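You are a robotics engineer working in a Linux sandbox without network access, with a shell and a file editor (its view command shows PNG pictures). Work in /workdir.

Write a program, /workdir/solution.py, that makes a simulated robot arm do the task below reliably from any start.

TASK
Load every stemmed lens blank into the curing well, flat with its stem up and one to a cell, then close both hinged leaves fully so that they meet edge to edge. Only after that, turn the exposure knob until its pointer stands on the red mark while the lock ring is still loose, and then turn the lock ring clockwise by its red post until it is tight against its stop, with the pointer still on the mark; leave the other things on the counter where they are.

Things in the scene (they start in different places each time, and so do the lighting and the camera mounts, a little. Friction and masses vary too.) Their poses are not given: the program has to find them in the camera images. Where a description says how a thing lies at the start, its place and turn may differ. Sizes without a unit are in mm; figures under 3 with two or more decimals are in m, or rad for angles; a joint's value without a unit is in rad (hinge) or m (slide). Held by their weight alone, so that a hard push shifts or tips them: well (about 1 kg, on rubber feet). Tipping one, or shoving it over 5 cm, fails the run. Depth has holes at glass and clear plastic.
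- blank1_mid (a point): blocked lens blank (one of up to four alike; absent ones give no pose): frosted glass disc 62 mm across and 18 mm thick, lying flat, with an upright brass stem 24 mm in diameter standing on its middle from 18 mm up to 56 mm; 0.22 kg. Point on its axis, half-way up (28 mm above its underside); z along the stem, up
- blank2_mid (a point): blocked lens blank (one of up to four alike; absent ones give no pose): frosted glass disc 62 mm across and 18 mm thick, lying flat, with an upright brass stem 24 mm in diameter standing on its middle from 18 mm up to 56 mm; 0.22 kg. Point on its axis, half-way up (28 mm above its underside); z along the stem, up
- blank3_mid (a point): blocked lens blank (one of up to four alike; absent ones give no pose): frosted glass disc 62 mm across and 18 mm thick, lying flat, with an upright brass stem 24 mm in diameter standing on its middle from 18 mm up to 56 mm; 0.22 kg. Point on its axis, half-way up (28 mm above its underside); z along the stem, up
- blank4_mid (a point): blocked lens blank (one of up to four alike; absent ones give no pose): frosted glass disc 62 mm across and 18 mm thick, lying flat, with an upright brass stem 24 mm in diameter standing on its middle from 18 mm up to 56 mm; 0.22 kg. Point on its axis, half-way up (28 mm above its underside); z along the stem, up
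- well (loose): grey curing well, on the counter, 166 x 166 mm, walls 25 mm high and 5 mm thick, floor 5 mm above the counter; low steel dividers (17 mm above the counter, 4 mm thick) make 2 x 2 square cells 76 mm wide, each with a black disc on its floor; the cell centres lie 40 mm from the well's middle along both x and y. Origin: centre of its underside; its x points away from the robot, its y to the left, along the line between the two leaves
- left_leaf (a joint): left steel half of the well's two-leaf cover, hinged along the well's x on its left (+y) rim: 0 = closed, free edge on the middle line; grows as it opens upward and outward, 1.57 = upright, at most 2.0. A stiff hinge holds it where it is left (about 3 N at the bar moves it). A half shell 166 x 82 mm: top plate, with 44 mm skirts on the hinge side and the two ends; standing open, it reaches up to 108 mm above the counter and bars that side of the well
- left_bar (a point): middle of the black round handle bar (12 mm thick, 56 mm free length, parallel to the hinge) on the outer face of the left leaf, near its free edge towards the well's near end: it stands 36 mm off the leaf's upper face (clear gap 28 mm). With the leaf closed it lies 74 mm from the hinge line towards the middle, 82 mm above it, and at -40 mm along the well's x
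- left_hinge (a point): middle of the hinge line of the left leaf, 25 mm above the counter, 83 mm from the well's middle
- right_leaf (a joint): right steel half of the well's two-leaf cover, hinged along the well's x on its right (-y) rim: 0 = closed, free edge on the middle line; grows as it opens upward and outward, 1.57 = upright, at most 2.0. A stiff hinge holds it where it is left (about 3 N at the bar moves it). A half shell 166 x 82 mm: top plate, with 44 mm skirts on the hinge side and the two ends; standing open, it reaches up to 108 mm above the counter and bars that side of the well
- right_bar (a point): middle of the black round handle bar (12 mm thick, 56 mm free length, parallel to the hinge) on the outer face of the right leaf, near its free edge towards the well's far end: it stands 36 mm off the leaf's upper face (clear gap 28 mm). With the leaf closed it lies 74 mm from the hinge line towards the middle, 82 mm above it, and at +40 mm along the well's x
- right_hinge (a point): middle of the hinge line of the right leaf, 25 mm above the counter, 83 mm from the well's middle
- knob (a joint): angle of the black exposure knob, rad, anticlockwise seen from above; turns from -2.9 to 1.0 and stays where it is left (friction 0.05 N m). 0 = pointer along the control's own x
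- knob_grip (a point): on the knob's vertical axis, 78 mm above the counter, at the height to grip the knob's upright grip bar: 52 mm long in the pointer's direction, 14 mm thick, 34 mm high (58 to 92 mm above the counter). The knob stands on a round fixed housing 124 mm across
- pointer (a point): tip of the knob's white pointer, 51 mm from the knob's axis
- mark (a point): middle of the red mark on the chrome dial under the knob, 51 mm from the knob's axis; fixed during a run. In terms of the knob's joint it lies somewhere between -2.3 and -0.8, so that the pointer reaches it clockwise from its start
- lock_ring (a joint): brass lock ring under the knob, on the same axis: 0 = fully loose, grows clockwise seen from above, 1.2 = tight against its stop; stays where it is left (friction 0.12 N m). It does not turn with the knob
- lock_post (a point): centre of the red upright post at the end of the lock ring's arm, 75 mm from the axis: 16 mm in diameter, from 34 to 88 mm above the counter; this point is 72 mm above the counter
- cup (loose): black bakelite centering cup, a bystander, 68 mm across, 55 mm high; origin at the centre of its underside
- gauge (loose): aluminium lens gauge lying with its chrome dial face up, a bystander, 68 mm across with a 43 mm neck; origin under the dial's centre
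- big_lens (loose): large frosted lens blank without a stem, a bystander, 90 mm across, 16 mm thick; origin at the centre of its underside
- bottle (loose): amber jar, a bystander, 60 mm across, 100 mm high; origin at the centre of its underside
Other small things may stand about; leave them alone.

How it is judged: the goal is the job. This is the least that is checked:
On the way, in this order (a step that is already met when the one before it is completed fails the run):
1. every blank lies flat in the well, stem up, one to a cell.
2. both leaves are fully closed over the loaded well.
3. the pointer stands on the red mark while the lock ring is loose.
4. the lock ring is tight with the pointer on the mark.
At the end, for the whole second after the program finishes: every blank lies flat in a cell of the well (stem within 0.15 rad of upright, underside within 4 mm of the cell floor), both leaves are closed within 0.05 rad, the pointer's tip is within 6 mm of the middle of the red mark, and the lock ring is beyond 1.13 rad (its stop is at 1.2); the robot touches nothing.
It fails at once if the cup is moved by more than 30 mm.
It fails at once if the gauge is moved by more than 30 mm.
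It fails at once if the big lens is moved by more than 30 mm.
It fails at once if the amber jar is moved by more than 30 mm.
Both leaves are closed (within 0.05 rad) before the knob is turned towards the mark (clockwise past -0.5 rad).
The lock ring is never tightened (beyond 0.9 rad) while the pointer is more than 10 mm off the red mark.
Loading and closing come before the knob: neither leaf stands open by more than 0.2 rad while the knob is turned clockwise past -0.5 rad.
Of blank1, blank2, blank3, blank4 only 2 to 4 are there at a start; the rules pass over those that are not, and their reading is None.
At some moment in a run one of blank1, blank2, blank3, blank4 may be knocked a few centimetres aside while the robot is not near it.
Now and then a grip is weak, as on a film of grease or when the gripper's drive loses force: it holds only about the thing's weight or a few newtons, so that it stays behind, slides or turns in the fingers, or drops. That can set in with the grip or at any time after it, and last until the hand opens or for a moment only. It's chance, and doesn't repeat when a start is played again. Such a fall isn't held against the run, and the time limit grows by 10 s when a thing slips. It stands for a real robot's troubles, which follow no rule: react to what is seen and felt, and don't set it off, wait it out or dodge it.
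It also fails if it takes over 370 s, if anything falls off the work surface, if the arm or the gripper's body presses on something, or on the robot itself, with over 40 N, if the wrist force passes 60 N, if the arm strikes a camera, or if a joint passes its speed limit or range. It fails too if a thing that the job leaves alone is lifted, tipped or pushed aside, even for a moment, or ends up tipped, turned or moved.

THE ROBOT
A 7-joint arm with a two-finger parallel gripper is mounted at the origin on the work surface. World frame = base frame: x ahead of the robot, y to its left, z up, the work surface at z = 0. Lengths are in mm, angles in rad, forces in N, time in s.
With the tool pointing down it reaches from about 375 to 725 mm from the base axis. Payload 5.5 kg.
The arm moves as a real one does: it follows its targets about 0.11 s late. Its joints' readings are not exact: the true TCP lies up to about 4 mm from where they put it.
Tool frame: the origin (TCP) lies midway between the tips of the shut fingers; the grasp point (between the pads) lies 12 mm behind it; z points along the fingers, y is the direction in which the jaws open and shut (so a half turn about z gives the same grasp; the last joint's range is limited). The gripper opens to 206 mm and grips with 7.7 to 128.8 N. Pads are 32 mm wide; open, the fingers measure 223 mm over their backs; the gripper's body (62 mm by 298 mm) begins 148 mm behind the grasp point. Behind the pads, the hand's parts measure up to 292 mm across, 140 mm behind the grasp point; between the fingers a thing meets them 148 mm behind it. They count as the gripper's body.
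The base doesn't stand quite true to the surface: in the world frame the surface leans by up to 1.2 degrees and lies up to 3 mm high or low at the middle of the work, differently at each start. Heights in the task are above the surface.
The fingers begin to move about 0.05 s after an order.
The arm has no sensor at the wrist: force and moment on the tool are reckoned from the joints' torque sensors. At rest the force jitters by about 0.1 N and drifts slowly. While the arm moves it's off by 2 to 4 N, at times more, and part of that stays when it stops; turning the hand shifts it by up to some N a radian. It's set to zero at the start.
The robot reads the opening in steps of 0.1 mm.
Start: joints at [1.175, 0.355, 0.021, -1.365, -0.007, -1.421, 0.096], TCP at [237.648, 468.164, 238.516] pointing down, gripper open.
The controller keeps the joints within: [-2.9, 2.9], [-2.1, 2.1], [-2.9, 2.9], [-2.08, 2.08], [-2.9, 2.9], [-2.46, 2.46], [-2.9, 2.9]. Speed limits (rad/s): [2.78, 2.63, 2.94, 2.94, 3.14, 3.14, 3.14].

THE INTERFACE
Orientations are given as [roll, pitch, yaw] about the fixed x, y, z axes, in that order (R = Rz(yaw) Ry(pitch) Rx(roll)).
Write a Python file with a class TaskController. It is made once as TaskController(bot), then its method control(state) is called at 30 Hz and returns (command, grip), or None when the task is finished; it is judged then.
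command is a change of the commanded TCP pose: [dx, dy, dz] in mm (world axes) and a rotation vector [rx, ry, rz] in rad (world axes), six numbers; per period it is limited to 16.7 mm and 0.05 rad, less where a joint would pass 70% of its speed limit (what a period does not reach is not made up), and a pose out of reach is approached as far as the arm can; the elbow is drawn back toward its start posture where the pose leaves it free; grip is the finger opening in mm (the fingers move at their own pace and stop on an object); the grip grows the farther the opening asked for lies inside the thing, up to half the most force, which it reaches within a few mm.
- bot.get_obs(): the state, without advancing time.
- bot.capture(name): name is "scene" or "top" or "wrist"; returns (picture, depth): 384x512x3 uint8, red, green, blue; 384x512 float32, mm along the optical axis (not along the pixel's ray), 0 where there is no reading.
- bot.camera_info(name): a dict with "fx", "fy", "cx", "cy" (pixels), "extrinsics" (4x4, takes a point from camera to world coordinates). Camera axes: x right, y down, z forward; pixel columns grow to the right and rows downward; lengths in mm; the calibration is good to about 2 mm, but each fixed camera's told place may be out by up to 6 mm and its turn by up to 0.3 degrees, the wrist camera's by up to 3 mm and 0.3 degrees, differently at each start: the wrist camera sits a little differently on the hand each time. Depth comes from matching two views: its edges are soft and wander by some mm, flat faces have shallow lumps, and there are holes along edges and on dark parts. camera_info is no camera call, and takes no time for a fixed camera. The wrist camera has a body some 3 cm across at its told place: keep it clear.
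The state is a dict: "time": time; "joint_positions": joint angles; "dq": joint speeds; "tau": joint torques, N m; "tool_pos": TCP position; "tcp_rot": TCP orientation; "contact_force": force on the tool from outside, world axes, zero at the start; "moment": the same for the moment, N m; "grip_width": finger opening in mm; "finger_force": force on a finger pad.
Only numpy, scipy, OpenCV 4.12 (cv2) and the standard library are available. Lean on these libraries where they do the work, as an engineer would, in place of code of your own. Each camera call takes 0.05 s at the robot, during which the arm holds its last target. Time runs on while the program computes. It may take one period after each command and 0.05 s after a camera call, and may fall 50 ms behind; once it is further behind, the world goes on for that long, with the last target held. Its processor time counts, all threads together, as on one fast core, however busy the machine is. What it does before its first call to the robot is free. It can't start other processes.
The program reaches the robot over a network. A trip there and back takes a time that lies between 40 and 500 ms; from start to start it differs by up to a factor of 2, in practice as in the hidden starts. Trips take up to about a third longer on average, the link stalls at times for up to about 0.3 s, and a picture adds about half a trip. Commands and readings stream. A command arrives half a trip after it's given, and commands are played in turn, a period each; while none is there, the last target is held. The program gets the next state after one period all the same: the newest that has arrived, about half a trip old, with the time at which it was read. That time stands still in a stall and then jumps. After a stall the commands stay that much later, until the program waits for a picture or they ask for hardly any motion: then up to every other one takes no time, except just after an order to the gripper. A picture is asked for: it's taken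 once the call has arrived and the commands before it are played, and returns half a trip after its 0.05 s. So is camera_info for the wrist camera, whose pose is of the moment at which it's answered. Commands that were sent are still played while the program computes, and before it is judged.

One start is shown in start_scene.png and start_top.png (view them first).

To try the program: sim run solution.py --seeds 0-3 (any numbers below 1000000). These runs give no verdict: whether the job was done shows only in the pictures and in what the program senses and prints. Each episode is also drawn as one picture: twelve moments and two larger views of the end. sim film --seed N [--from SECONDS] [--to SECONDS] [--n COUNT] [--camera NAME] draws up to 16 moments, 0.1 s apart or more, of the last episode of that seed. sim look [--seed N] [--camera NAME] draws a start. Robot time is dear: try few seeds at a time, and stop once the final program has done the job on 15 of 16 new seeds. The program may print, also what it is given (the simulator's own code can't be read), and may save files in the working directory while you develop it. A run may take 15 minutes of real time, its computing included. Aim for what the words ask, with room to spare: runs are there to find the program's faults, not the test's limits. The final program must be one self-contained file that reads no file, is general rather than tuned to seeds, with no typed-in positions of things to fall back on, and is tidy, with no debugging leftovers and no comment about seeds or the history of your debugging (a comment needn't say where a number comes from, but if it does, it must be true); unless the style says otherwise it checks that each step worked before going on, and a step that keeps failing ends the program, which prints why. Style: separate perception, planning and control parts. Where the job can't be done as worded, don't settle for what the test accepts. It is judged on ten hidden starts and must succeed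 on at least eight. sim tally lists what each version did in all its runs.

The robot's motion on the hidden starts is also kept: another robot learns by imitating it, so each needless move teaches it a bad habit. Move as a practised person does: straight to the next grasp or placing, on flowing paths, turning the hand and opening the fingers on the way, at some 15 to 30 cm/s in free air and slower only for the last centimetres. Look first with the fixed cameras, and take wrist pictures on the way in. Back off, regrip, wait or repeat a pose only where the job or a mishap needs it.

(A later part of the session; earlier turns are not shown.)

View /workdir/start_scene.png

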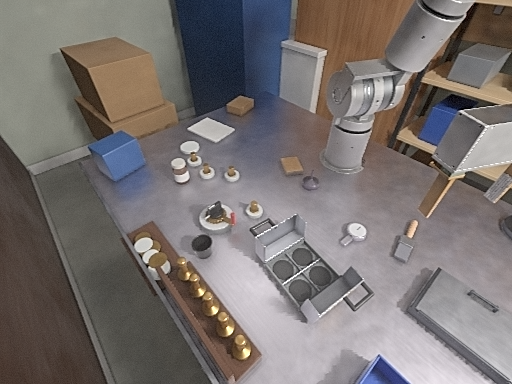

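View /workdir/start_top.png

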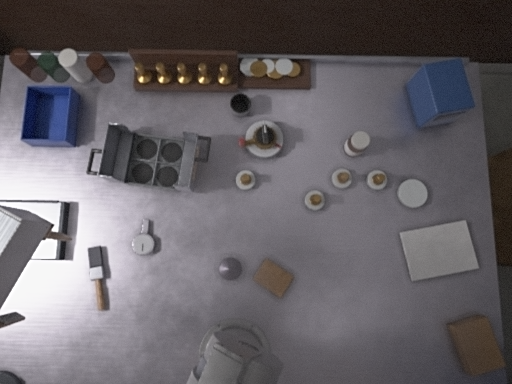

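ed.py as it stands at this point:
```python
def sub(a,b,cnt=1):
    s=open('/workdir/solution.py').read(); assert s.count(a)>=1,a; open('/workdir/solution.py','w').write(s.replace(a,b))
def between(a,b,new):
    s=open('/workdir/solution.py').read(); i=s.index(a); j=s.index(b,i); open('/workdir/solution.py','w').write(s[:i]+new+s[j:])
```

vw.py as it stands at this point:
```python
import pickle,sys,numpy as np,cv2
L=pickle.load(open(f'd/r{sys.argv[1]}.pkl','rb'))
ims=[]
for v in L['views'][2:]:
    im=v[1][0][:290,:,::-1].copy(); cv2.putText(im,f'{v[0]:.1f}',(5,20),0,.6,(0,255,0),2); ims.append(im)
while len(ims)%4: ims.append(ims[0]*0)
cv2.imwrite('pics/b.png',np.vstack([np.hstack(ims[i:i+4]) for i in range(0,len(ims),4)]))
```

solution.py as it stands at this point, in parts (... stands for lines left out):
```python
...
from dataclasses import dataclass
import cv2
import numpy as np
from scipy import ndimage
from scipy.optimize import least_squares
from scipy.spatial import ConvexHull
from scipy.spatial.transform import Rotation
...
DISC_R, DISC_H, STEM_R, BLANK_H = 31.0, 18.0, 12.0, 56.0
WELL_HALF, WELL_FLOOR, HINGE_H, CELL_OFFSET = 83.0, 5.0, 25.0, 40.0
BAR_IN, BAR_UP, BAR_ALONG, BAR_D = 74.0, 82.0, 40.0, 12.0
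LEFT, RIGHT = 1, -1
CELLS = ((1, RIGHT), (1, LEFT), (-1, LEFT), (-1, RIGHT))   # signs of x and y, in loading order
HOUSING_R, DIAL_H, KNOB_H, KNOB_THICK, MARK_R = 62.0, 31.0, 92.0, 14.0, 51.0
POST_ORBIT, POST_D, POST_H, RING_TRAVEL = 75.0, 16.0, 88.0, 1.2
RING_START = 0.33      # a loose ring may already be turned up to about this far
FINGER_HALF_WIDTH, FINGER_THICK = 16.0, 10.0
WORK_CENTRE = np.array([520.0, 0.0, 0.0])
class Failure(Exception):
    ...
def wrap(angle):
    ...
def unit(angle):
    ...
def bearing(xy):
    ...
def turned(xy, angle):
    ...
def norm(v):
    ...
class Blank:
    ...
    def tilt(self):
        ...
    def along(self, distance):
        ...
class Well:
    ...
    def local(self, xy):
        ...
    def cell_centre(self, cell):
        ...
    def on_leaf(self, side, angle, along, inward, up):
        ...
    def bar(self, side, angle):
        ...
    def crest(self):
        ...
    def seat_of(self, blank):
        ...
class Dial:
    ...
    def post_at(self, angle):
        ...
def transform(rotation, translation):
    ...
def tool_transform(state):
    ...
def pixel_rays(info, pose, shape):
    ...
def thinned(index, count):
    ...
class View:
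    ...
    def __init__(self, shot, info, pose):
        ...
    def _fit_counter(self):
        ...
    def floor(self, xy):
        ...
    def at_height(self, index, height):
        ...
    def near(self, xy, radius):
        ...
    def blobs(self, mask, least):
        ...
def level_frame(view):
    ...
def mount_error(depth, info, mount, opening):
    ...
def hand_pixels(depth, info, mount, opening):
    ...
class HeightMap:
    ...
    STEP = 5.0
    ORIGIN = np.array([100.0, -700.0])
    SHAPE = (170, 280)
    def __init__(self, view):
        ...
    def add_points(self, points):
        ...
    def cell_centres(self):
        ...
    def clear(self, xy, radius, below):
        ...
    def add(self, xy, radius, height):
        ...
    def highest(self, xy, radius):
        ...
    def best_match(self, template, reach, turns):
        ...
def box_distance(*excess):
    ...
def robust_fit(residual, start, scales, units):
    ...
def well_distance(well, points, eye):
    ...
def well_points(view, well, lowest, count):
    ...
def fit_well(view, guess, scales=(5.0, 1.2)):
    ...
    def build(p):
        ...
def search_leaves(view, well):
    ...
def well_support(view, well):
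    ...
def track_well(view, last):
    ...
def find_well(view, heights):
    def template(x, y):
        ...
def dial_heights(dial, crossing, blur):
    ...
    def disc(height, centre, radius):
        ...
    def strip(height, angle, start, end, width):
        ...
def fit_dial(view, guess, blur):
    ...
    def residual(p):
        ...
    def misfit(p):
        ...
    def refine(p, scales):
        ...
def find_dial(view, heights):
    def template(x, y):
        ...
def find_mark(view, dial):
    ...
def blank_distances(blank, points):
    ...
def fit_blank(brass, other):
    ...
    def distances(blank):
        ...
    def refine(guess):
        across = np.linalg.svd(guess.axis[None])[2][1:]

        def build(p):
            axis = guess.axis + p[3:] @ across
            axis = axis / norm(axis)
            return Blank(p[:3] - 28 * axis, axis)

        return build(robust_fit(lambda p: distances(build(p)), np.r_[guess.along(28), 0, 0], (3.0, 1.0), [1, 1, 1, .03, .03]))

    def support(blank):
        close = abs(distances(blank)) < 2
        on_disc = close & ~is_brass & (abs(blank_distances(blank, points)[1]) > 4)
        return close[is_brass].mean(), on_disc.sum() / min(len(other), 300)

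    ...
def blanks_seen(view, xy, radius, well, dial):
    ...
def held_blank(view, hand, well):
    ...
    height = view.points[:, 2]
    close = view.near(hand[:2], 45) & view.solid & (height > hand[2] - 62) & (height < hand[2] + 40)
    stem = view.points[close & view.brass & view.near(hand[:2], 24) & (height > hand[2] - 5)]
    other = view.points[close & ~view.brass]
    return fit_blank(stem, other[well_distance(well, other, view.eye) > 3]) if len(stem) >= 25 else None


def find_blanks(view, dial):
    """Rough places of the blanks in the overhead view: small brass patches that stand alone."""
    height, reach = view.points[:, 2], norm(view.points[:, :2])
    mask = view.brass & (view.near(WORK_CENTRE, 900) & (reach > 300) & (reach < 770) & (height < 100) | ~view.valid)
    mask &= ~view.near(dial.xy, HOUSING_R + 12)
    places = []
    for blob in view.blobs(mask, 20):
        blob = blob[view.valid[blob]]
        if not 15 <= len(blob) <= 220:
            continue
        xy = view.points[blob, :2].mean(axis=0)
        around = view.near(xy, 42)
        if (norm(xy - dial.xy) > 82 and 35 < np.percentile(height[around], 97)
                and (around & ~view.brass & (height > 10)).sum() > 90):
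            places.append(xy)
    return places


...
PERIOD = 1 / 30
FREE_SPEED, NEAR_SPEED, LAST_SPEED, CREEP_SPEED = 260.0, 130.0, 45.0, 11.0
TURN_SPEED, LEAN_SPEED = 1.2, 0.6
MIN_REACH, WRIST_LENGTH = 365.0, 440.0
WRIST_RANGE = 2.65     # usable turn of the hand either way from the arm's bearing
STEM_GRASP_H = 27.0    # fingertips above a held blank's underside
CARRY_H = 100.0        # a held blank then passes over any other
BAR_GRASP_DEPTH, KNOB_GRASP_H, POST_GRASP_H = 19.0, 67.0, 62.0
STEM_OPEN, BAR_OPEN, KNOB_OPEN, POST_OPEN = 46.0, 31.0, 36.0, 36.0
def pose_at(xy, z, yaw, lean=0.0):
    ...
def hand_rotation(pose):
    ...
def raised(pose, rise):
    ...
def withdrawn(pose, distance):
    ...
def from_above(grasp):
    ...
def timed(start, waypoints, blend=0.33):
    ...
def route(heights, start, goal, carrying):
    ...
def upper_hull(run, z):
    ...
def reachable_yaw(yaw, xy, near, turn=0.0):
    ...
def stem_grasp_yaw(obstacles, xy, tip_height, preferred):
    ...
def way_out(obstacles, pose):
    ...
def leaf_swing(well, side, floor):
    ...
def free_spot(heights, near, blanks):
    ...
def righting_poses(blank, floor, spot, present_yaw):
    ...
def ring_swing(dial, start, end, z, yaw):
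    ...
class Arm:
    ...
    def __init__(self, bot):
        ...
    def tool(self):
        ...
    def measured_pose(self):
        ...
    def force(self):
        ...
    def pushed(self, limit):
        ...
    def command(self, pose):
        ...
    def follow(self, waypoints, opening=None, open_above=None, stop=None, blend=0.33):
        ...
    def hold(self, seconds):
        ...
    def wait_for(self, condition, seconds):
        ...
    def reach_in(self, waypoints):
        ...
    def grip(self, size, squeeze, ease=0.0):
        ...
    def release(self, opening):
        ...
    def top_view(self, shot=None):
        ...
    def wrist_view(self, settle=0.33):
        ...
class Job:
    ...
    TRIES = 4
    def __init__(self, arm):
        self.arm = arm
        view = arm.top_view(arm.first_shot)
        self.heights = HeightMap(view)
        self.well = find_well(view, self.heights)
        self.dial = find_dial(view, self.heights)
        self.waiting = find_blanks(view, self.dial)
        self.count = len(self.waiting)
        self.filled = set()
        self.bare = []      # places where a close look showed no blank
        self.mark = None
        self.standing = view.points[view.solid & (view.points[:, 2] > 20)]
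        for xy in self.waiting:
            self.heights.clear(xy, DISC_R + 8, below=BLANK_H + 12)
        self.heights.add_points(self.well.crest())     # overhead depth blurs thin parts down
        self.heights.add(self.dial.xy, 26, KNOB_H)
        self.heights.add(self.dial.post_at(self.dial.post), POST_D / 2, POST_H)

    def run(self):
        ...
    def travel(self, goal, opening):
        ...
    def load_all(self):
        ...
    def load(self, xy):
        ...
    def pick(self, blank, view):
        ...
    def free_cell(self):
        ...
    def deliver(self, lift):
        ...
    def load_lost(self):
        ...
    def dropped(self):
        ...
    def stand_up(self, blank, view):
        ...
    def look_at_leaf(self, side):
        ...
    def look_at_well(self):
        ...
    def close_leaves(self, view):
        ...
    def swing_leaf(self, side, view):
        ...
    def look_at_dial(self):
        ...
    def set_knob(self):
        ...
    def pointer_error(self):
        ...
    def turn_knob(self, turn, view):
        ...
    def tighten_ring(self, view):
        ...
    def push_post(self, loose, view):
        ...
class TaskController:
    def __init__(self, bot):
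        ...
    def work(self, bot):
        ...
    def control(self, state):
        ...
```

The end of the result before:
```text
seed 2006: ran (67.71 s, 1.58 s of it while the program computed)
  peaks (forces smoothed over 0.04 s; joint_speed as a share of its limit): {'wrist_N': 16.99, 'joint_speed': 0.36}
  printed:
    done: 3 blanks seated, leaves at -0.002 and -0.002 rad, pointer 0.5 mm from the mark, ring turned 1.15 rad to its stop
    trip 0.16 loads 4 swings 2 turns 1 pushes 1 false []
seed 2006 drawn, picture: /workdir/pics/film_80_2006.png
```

```bash
cd /workdir && cat > t9.py <<'E'
exec(open('solution.py').read())
import pickle,sys
np.set_printoptions(suppress=True,linewidth=200,precision=1)
L=pickle.load(open('d/r2006.pkl','rb'))
for t,e in L['ev']:
    if 'find_blanks' in e or 'load' in e: print(round(t,1),e)
tops=[v for v in L['views'] if v[3][2,3]>700]
print(len(tops))
ims=[]
for v in tops[1:]:
    V=View(*v[1:4]); 
    if not ims: dl=find_dial(V,HeightMap(V))
    h=V.points[:,2]
    for xy in find_blanks(V,dl):
        a=V.near(xy,42); b=V.near(xy,25)&V.brass
        print(round(v[0],1),xy,'n',b.sum(),'brass h',np.percentile(h[b],[10,50,90]),'around',np.percentile(h[a],[50,90,97,100]),(a&~V.brass&(h>10)).sum(),(a&~V.brass&(h>10)&V.solid&(h<100)).sum())
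    im=v[1][0][:,:,::-1]; d=cv2.applyColorMap(np.clip(h.reshape(V.shape)*2*V.valid.reshape(V.shape),0,255).astype(np.uint8),cv2.COLORMAP_TURBO)
    ims.append(np.hstack([im,d]))
cv2.imwrite('pics/b.png',cv2.resize(np.vstack(ims),None,fx=1.5,fy=1.5))
E
python3 t9.py
```

View /workdir/pics/b.png

```text
0 find_blanks -> [([ 539.06, -332.37], dtype=float32), ([ 445.43, -320.72], dtype=float32), ([ 494.9 , -104.29], dtype=float32)]
0 > load
10.7 > load
21.4 > load
34.2 find_blanks -> [([536.87, 262.41], dtype=float32), ([532.97, 181.1 ], dtype=float32), ([208.15, 405.79], dtype=float32), ([618.81, 257.09], dtype=float32)]
34.2 > load
39.4 find_blanks -> [([536.04, 260.99], dtype=float32), ([532.82, 181.05], dtype=float32), ([617.95, 256.35], dtype=float32)]
4
0 [ 539.1 -332.4] n 108 brass h [23.1 37.  52.3] around [13.2 36.2 51.4 58.9] 214 214
0 [ 445.4 -320.7] n 92 brass h [16.1 32.7 52.9] around [ 7.9 28.5 46.1 56.9] 166 166
0 [ 494.9 -104.3] n 66 brass h [33.1 45.8 57.1] around [11.4 36.3 53.5 59.7] 233 233
34.2 [536.9 262.4] n 86 brass h [26.8 41.6 57.7] around [373.2 416.2 417.7 421.5] 1584 405
34.2 [533.  181.1] n 80 brass h [37.2 50.5 59.8] around [19.6 45.9 57.2 62.4] 408 408
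34.2 [208.2 405.8] n 60 brass h [11.5 18.2 48. ] around [  4.1  20.9  42.3 146. ] 125 119
34.2 [618.8 257.1] n 58 brass h [39.  48.2 57.8] around [15.3 38.3 53.2 60.5] 370 370
39.4 [536. 261.] n 84 brass h [31.2 47.9 59.1] around [372.  416.4 417.7 420.6] 1624 419
39.4 [532.8 181.1] n 79 brass h [36.6 52.9 60.2] around [19.5 48.2 58.8 61.7] 397 397
39.4 [617.9 256.4] n 58 brass h [42.2 50.8 57.6] around [ 17.4  43.4  56.2 260.8] 416 410
```

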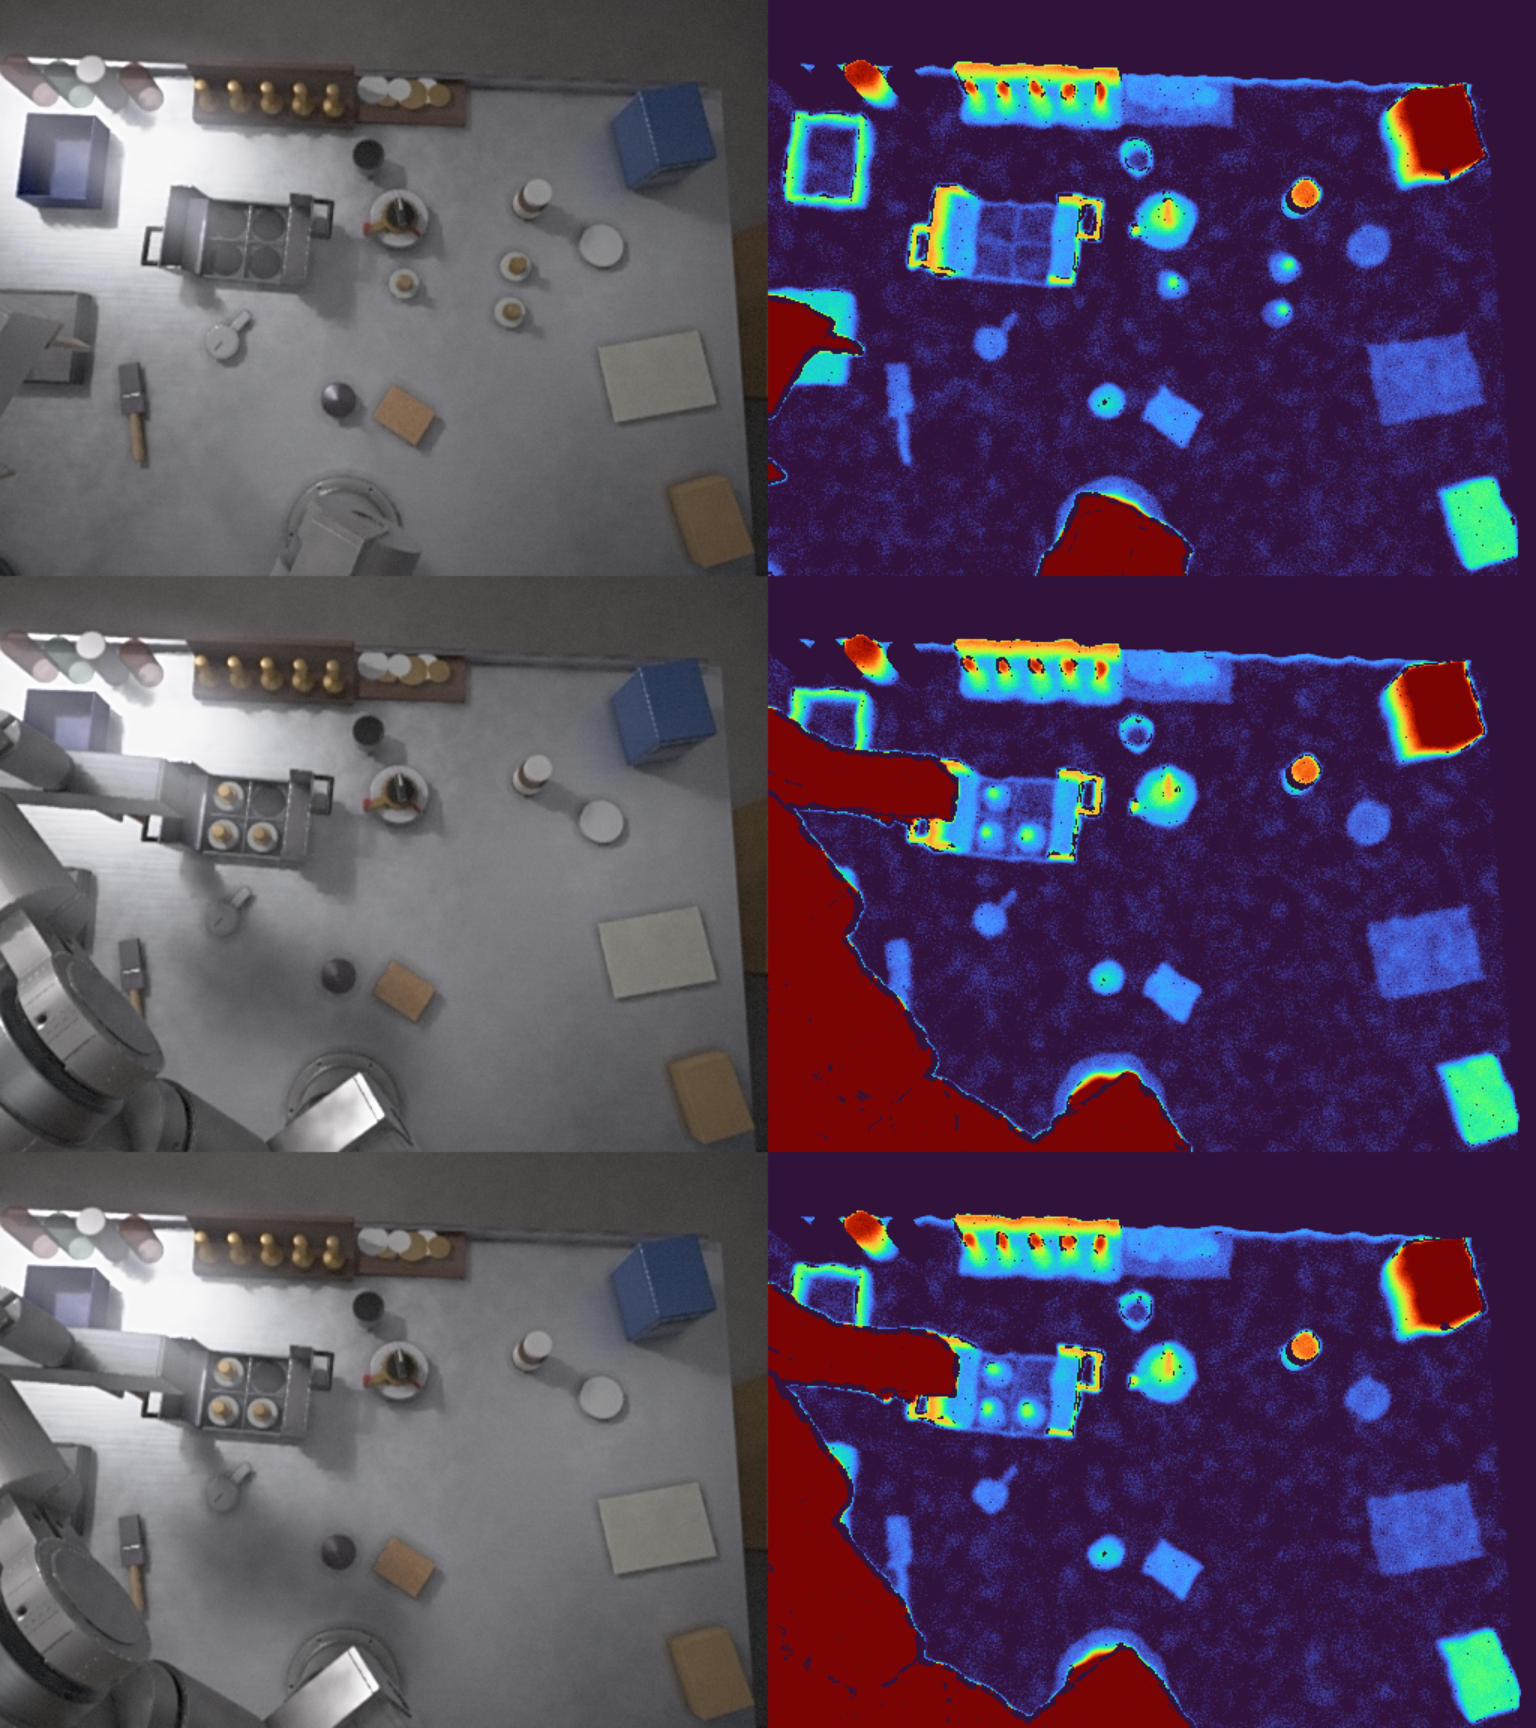

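```bash
cd /workdir && python3 - <<'E'
from ed import *
sub('''    mask &= ~view.near(dial.xy, HOUSING_R + 12)
''','''    arm = (view.valid & (height > 130)).reshape(view.shape).astype(np.uint8)
    clear = cv2.dilate(arm, np.ones((9, 9), np.uint8)).ravel() == 0     # along the arm's outline low things read tall
    mask &= clear & ~view.near(dial.xy, HOUSING_R + 12)
''')
sub("around = view.near(xy, 42)\n","around = view.near(xy, 42) & clear\n")
sub('''        return build(robust_fit(lambda p: distances(build(p)), np.r_[guess.along(28), 0, 0], (3.0, 1.0), [1, 1, 1, .03, .03]))
''','''        start = np.r_[guess.along(28), 0, 0]
        return build(robust_fit(lambda p: distances(build(p)), start, (3.0, 1.0), [1, 1, 1, .03, .03]))
''')
E
diff v17.py solution.py
cat > t10.py <<'E'
import pickle,glob,numpy as np
import v17 as O, solution as N
def cmp(name,shot,info,pose,dl=None):
    V=N.View(shot,info,pose); dl=dl or N.find_dial(V,N.HeightMap(V))
    a,b=O.find_blanks(V,dl),N.find_blanks(V,dl)
    same=len(a)==len(b) and all(min(np.linalg.norm(p-q) for q in b)<3 for p in a)
    if not same: print(name,np.round(a).tolist(),'->',np.round(b).tolist())
    return dl
n=0
for f in sorted(glob.glob('d/s*.pkl')):
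    d=pickle.load(open(f,'rb')); i=d['top_i']; F=N.level_frame(N.View(d['top'],i,i['extrinsics']))
    cmp(f,d['top'],i,np.linalg.inv(F)@i['extrinsics']); n+=1
for f in sorted(glob.glob('d/r*.pkl')):
    L=pickle.load(open(f,'rb')); dl=None
    for v in [v for v in L['views'] if v[3][2,3]>700][1:]:
        dl=cmp(f+' t=%.0f'%v[0],*v[1:4],dl); n+=1
print(n,'views compared')
E
python3 t10.py
```

```text
483c483,484
<         return build(robust_fit(lambda p: distances(build(p)), np.r_[guess.along(28), 0, 0], (3.0, 1.0), [1, 1, 1, .03, .03]))
---
>         start = np.r_[guess.along(28), 0, 0]
>         return build(robust_fit(lambda p: distances(build(p)), start, (3.0, 1.0), [1, 1, 1, .03, .03]))
537c538,540
<     mask &= ~view.near(dial.xy, HOUSING_R + 12)
---
>     arm = (view.valid & (height > 130)).reshape(view.shape).astype(np.uint8)
>     clear = cv2.dilate(arm, np.ones((9, 9), np.uint8)).ravel() == 0     # along the arm's outline low things read tall
>     mask &= clear & ~view.near(dial.xy, HOUSING_R + 12)
544c547
<         around = view.near(xy, 42)
---
>         around = view.near(xy, 42) & clear
d/r2006.pkl t=34 [[537.0, 262.0], [533.0, 181.0], [208.0, 406.0], [619.0, 257.0]] -> [[537.0, 262.0], [533.0, 181.0], [619.0, 257.0]]
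67 views compared
```

```bash
cd /workdir && sim run solution.py --seeds 3000-3007
```

```text
seed 3000: ran (62.85 s, 2.11 s of it while the program computed)
  peaks (forces smoothed over 0.04 s; joint_speed as a share of its limit): {'wrist_N': 21.07, 'joint_speed': 0.35}
  printed:
    done: 3 blanks seated, leaves at 0.000 and 0.001 rad, pointer 0.5 mm from the mark, ring turned 1.11 rad to its stop
seed 3001: ran (68.84 s, 2.16 s of it while the program computed)
  peaks (forces smoothed over 0.04 s; joint_speed as a share of its limit): {'wrist_N': 18.37, 'joint_speed': 0.37}
  printed:
    done: 4 blanks seated, leaves at 0.007 and 0.005 rad, pointer 0.1 mm from the mark, ring turned 1.01 rad to its stop
seed 3002: ran (69.21 s, 2.43 s of it while the program computed)
  peaks (forces smoothed over 0.04 s; joint_speed as a share of its limit): {'wrist_N': 20.33, 'joint_speed': 0.36}
  printed:
    done: 4 blanks seated, leaves at -0.008 and -0.008 rad, pointer 0.1 mm from the mark, ring turned 0.98 rad to its stop
seed 3003: ran (74.54 s, 2.26 s of it while the program computed)
  peaks (forces smoothed over 0.04 s; joint_speed as a share of its limit): {'wrist_N': 21.95, 'joint_speed': 0.35}
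  printed:
    done: 4 blanks seated, leaves at -0.001 and 0.002 rad, pointer 0.3 mm from the mark, ring turned 1.20 rad to its stop
seed 3004: ran (68.9 s, 2.0 s of it while the program computed)
  peaks (forces smoothed over 0.04 s; joint_speed as a share of its limit): {'wrist_N': 25.76, 'joint_speed': 0.36}
  printed:
    done: 4 blanks seated, leaves at -0.002 and -0.004 rad, pointer 0.4 mm from the mark, ring turned 1.18 rad to its stop
seed 3005: ran (64.53 s, 1.55 s of it while the program computed)
  peaks (forces smoothed over 0.04 s; joint_speed as a share of its limit): {'wrist_N': 18.6, 'joint_speed': 0.41}
  printed:
    done: 3 blanks seated, leaves at 0.003 and 0.002 rad, pointer 0.1 mm from the mark, ring turned 1.02 rad to its stop
seed 3006: ran (72.01 s, 1.56 s of it while the program computed)
  peaks (forces smoothed over 0.04 s; joint_speed as a share of its limit): {'wrist_N': 21.64, 'joint_speed': 0.36}
  printed:
    done: 4 blanks seated, leaves at 0.006 and 0.017 rad, pointer 0.2 mm from the mark, ring turned 1.03 rad to its stop
seed 3007: ran (74.93 s, 1.93 s of it while the program computed)
  peaks (forces smoothed over 0.04 s; joint_speed as a share of its limit): {'wrist_N': 22.42, 'joint_speed': 0.37}
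  printed:
    done: 4 blanks seated, leaves at -0.000 and -0.002 rad, pointer 0.1 mm from the mark, ring turned 1.08 rad to its stop
seed 3000 drawn, picture: /workdir/pics/film_88_3000.png
seed 3001 drawn, picture: /workdir/pics/film_88_3001.png
seed 3002 drawn, picture: /workdir/pics/film_88_3002.png
seed 3003 drawn, picture: /workdir/pics/film_88_3003.png
seed 3004 drawn, picture: /workdir/pics/film_88_3004.png
seed 3005 drawn, picture: /workdir/pics/film_88_3005.png
seed 3006 drawn, picture: /workdir/pics/film_88_3006.png
seed 3007 drawn, picture: /workdir/pics/film_88_3007.png
8 run
```

```bash
cd /workdir && sim run solution.py --seeds 3008-3015
```

View /workdir/pics/film_88_3007.png

```text
seed 3008: ran (55.77 s, 1.6 s of it while the program computed)
  peaks (forces smoothed over 0.04 s; joint_speed as a share of its limit): {'wrist_N': 20.79, 'joint_speed': 0.35}
  printed:
    done: 2 blanks seated, leaves at 0.019 and -0.001 rad, pointer 1.0 mm from the mark, ring turned 1.06 rad to its stop
seed 3009: ran (73.93 s, 2.12 s of it while the program computed)
  peaks (forces smoothed over 0.04 s; joint_speed as a share of its limit): {'wrist_N': 22.42, 'joint_speed': 0.36}
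  printed:
    done: 4 blanks seated, leaves at 0.004 and 0.008 rad, pointer 0.0 mm from the mark, ring turned 1.05 rad to its stop
seed 3010: ran (49.4 s, 1.76 s of it while the program computed)
  peaks (forces smoothed over 0.04 s; joint_speed as a share of its limit): {'wrist_N': 19.12, 'joint_speed': 0.35}
  printed:
    done: 2 blanks seated, leaves at -0.005 and -0.007 rad, pointer 0.0 mm from the mark, ring turned 1.04 rad to its stop
seed 3011: ran (59.5 s, 1.82 s of it while the program computed)
  peaks (forces smoothed over 0.04 s; joint_speed as a share of its limit): {'wrist_N': 17.95, 'joint_speed': 0.36}
  printed:
    done: 3 blanks seated, leaves at 0.001 and 0.002 rad, pointer 0.4 mm from the mark, ring turned 0.94 rad to its stop
seed 3012: ran (50.27 s, 1.13 s of it while the program computed)
  peaks (forces smoothed over 0.04 s; joint_speed as a share of its limit): {'wrist_N': 20.51, 'joint_speed': 0.35}
  printed:
    done: 2 blanks seated, leaves at -0.004 and -0.005 rad, pointer 0.1 mm from the mark, ring turned 1.12 rad to its stop
seed 3013: ran (59.57 s, 1.57 s of it while the program computed)
  peaks (forces smoothed over 0.04 s; joint_speed as a share of its limit): {'wrist_N': 23.78, 'joint_speed': 0.36}
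  printed:
    done: 3 blanks seated, leaves at 0.004 and 0.002 rad, pointer 0.0 mm from the mark, ring turned 1.10 rad to its stop
seed 3014: ran (71.68 s, 1.44 s of it while the program computed)
  peaks (forces smoothed over 0.04 s; joint_speed as a share of its limit): {'wrist_N': 18.31, 'joint_speed': 0.35}
  printed:
    done: 4 blanks seated, leaves at 0.001 and -0.001 rad, pointer 0.4 mm from the mark, ring turned 1.18 rad to its stop
seed 3015: ran (49.07 s, 1.32 s of it while the program computed)
  peaks (forces smoothed over 0.04 s; joint_speed as a share of its limit): {'wrist_N': 19.11, 'joint_speed': 0.35}
  printed:
    done: 2 blanks seated, leaves at 0.005 and 0.004 rad, pointer 0.6 mm from the mark, ring turned 1.11 rad to its stop
seed 3008 drawn, picture: /workdir/pics/film_96_3008.png
seed 3009 drawn, picture: /workdir/pics/film_96_3009.png
seed 3010 drawn, picture: /workdir/pics/film_96_3010.png
seed 3011 drawn, picture: /workdir/pics/film_96_3011.png
seed 3012 drawn, picture: /workdir/pics/film_96_3012.png
seed 3013 drawn, picture: /workdir/pics/film_96_3013.png
seed 3014 drawn, picture: /workdir/pics/film_96_3014.png
seed 3015 drawn, picture: /workdir/pics/film_96_3015.png
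8 run
```

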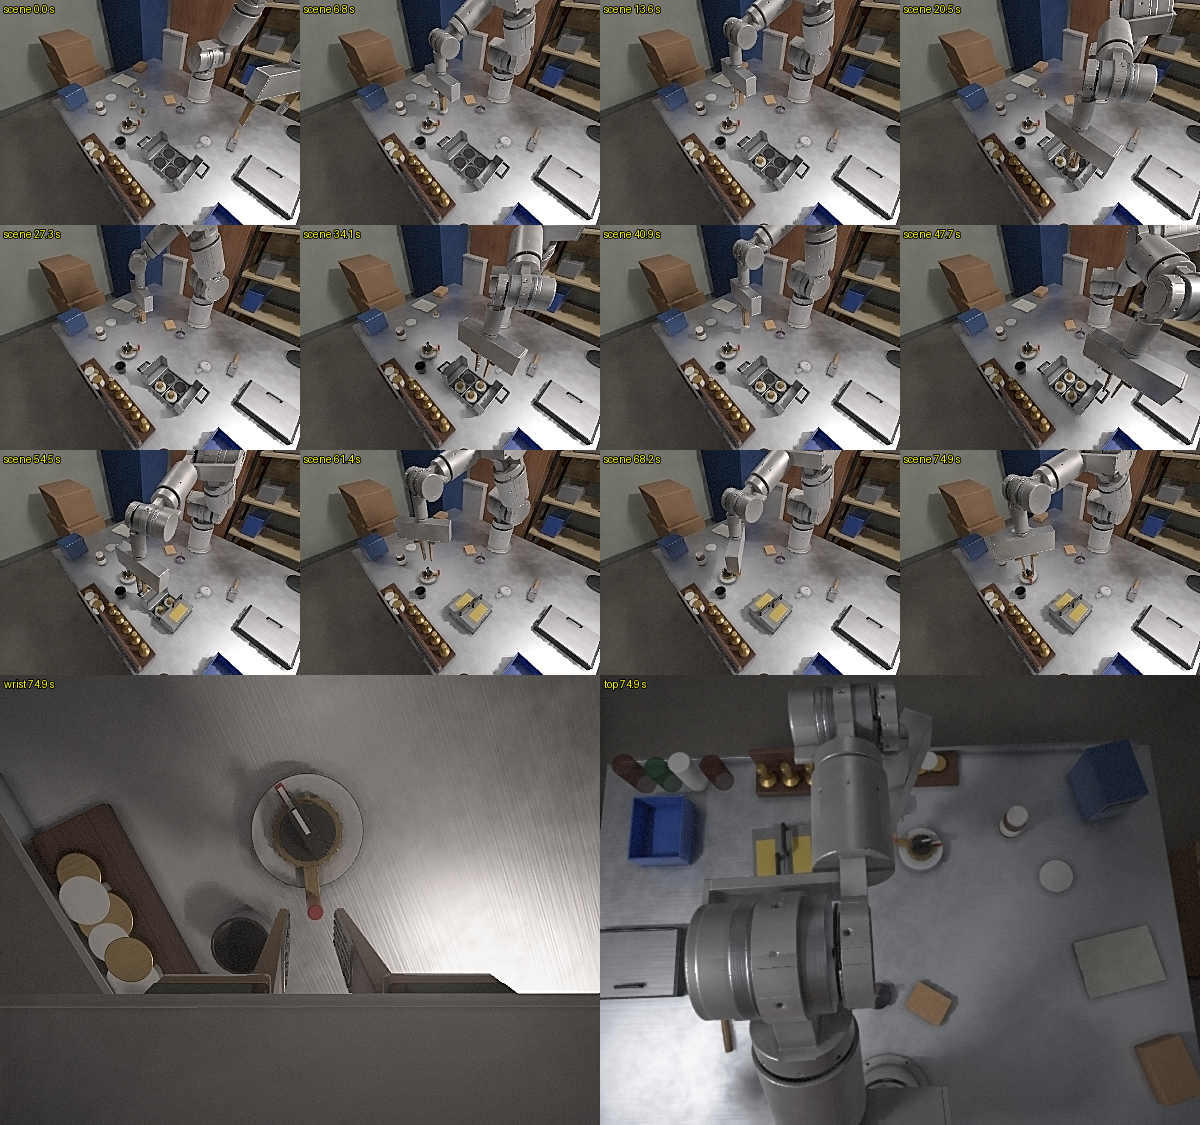

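```bash
cd /workdir && python3 - <<'E'
import cv2,glob,numpy as np
T=[]
for s in range(3000,3016):
    im=cv2.imread(glob.glob(f'pics/film_*_{s}.png')[0])
    t=np.hstack([im[735:935,210:410],cv2.resize(im[480:675,940:1160],(226,200)),cv2.resize(im[760:1000,720:1130],(342,200))])
    cv2.putText(t,str(s),(3,15),0,.5,(0,255,255),1); T.append(t)
cv2.imwrite('pics/b.png',np.vstack([np.hstack(T[i:i+2]) for i in range(0,16,2)]))
E
sim tally | tail -2; grep -nE "seed|debug|pickle|open\(" solution.py; python3 -m py_compile solution.py && echo ok
```

View /workdir/pics/b.png

```text
version 18, dev.py: 1 runs, on seeds 2006; peak wrist force 17 N, highest fall 0 mm, largest shift of a thing to be left alone 0 mm
version 19, solution.py as it stands: 16 runs, on seeds 3000-3015; peak wrist force 26 N, highest fall 0 mm, largest shift of a thing to be left alone 0 mm
ok
```

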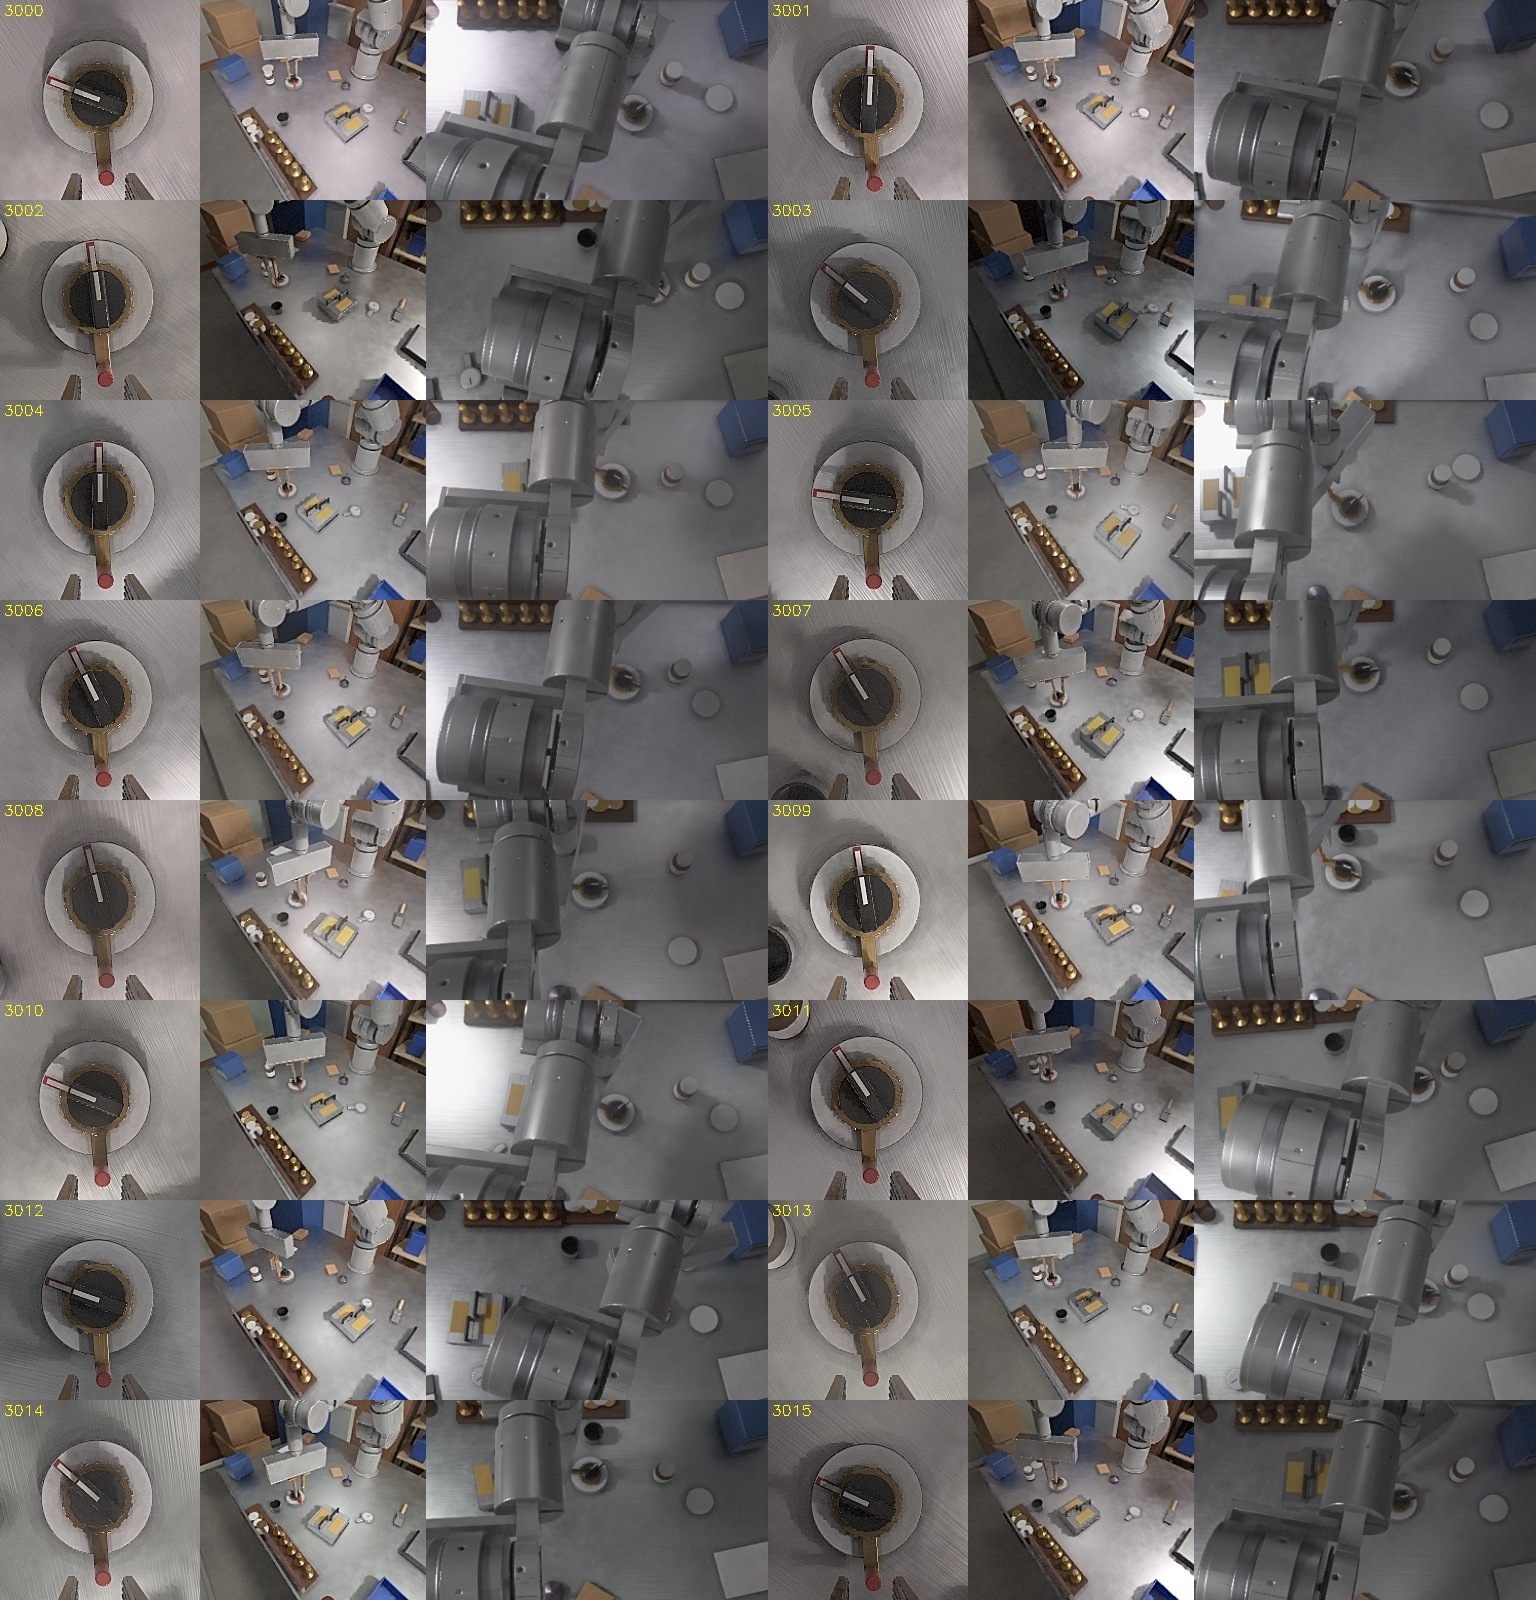

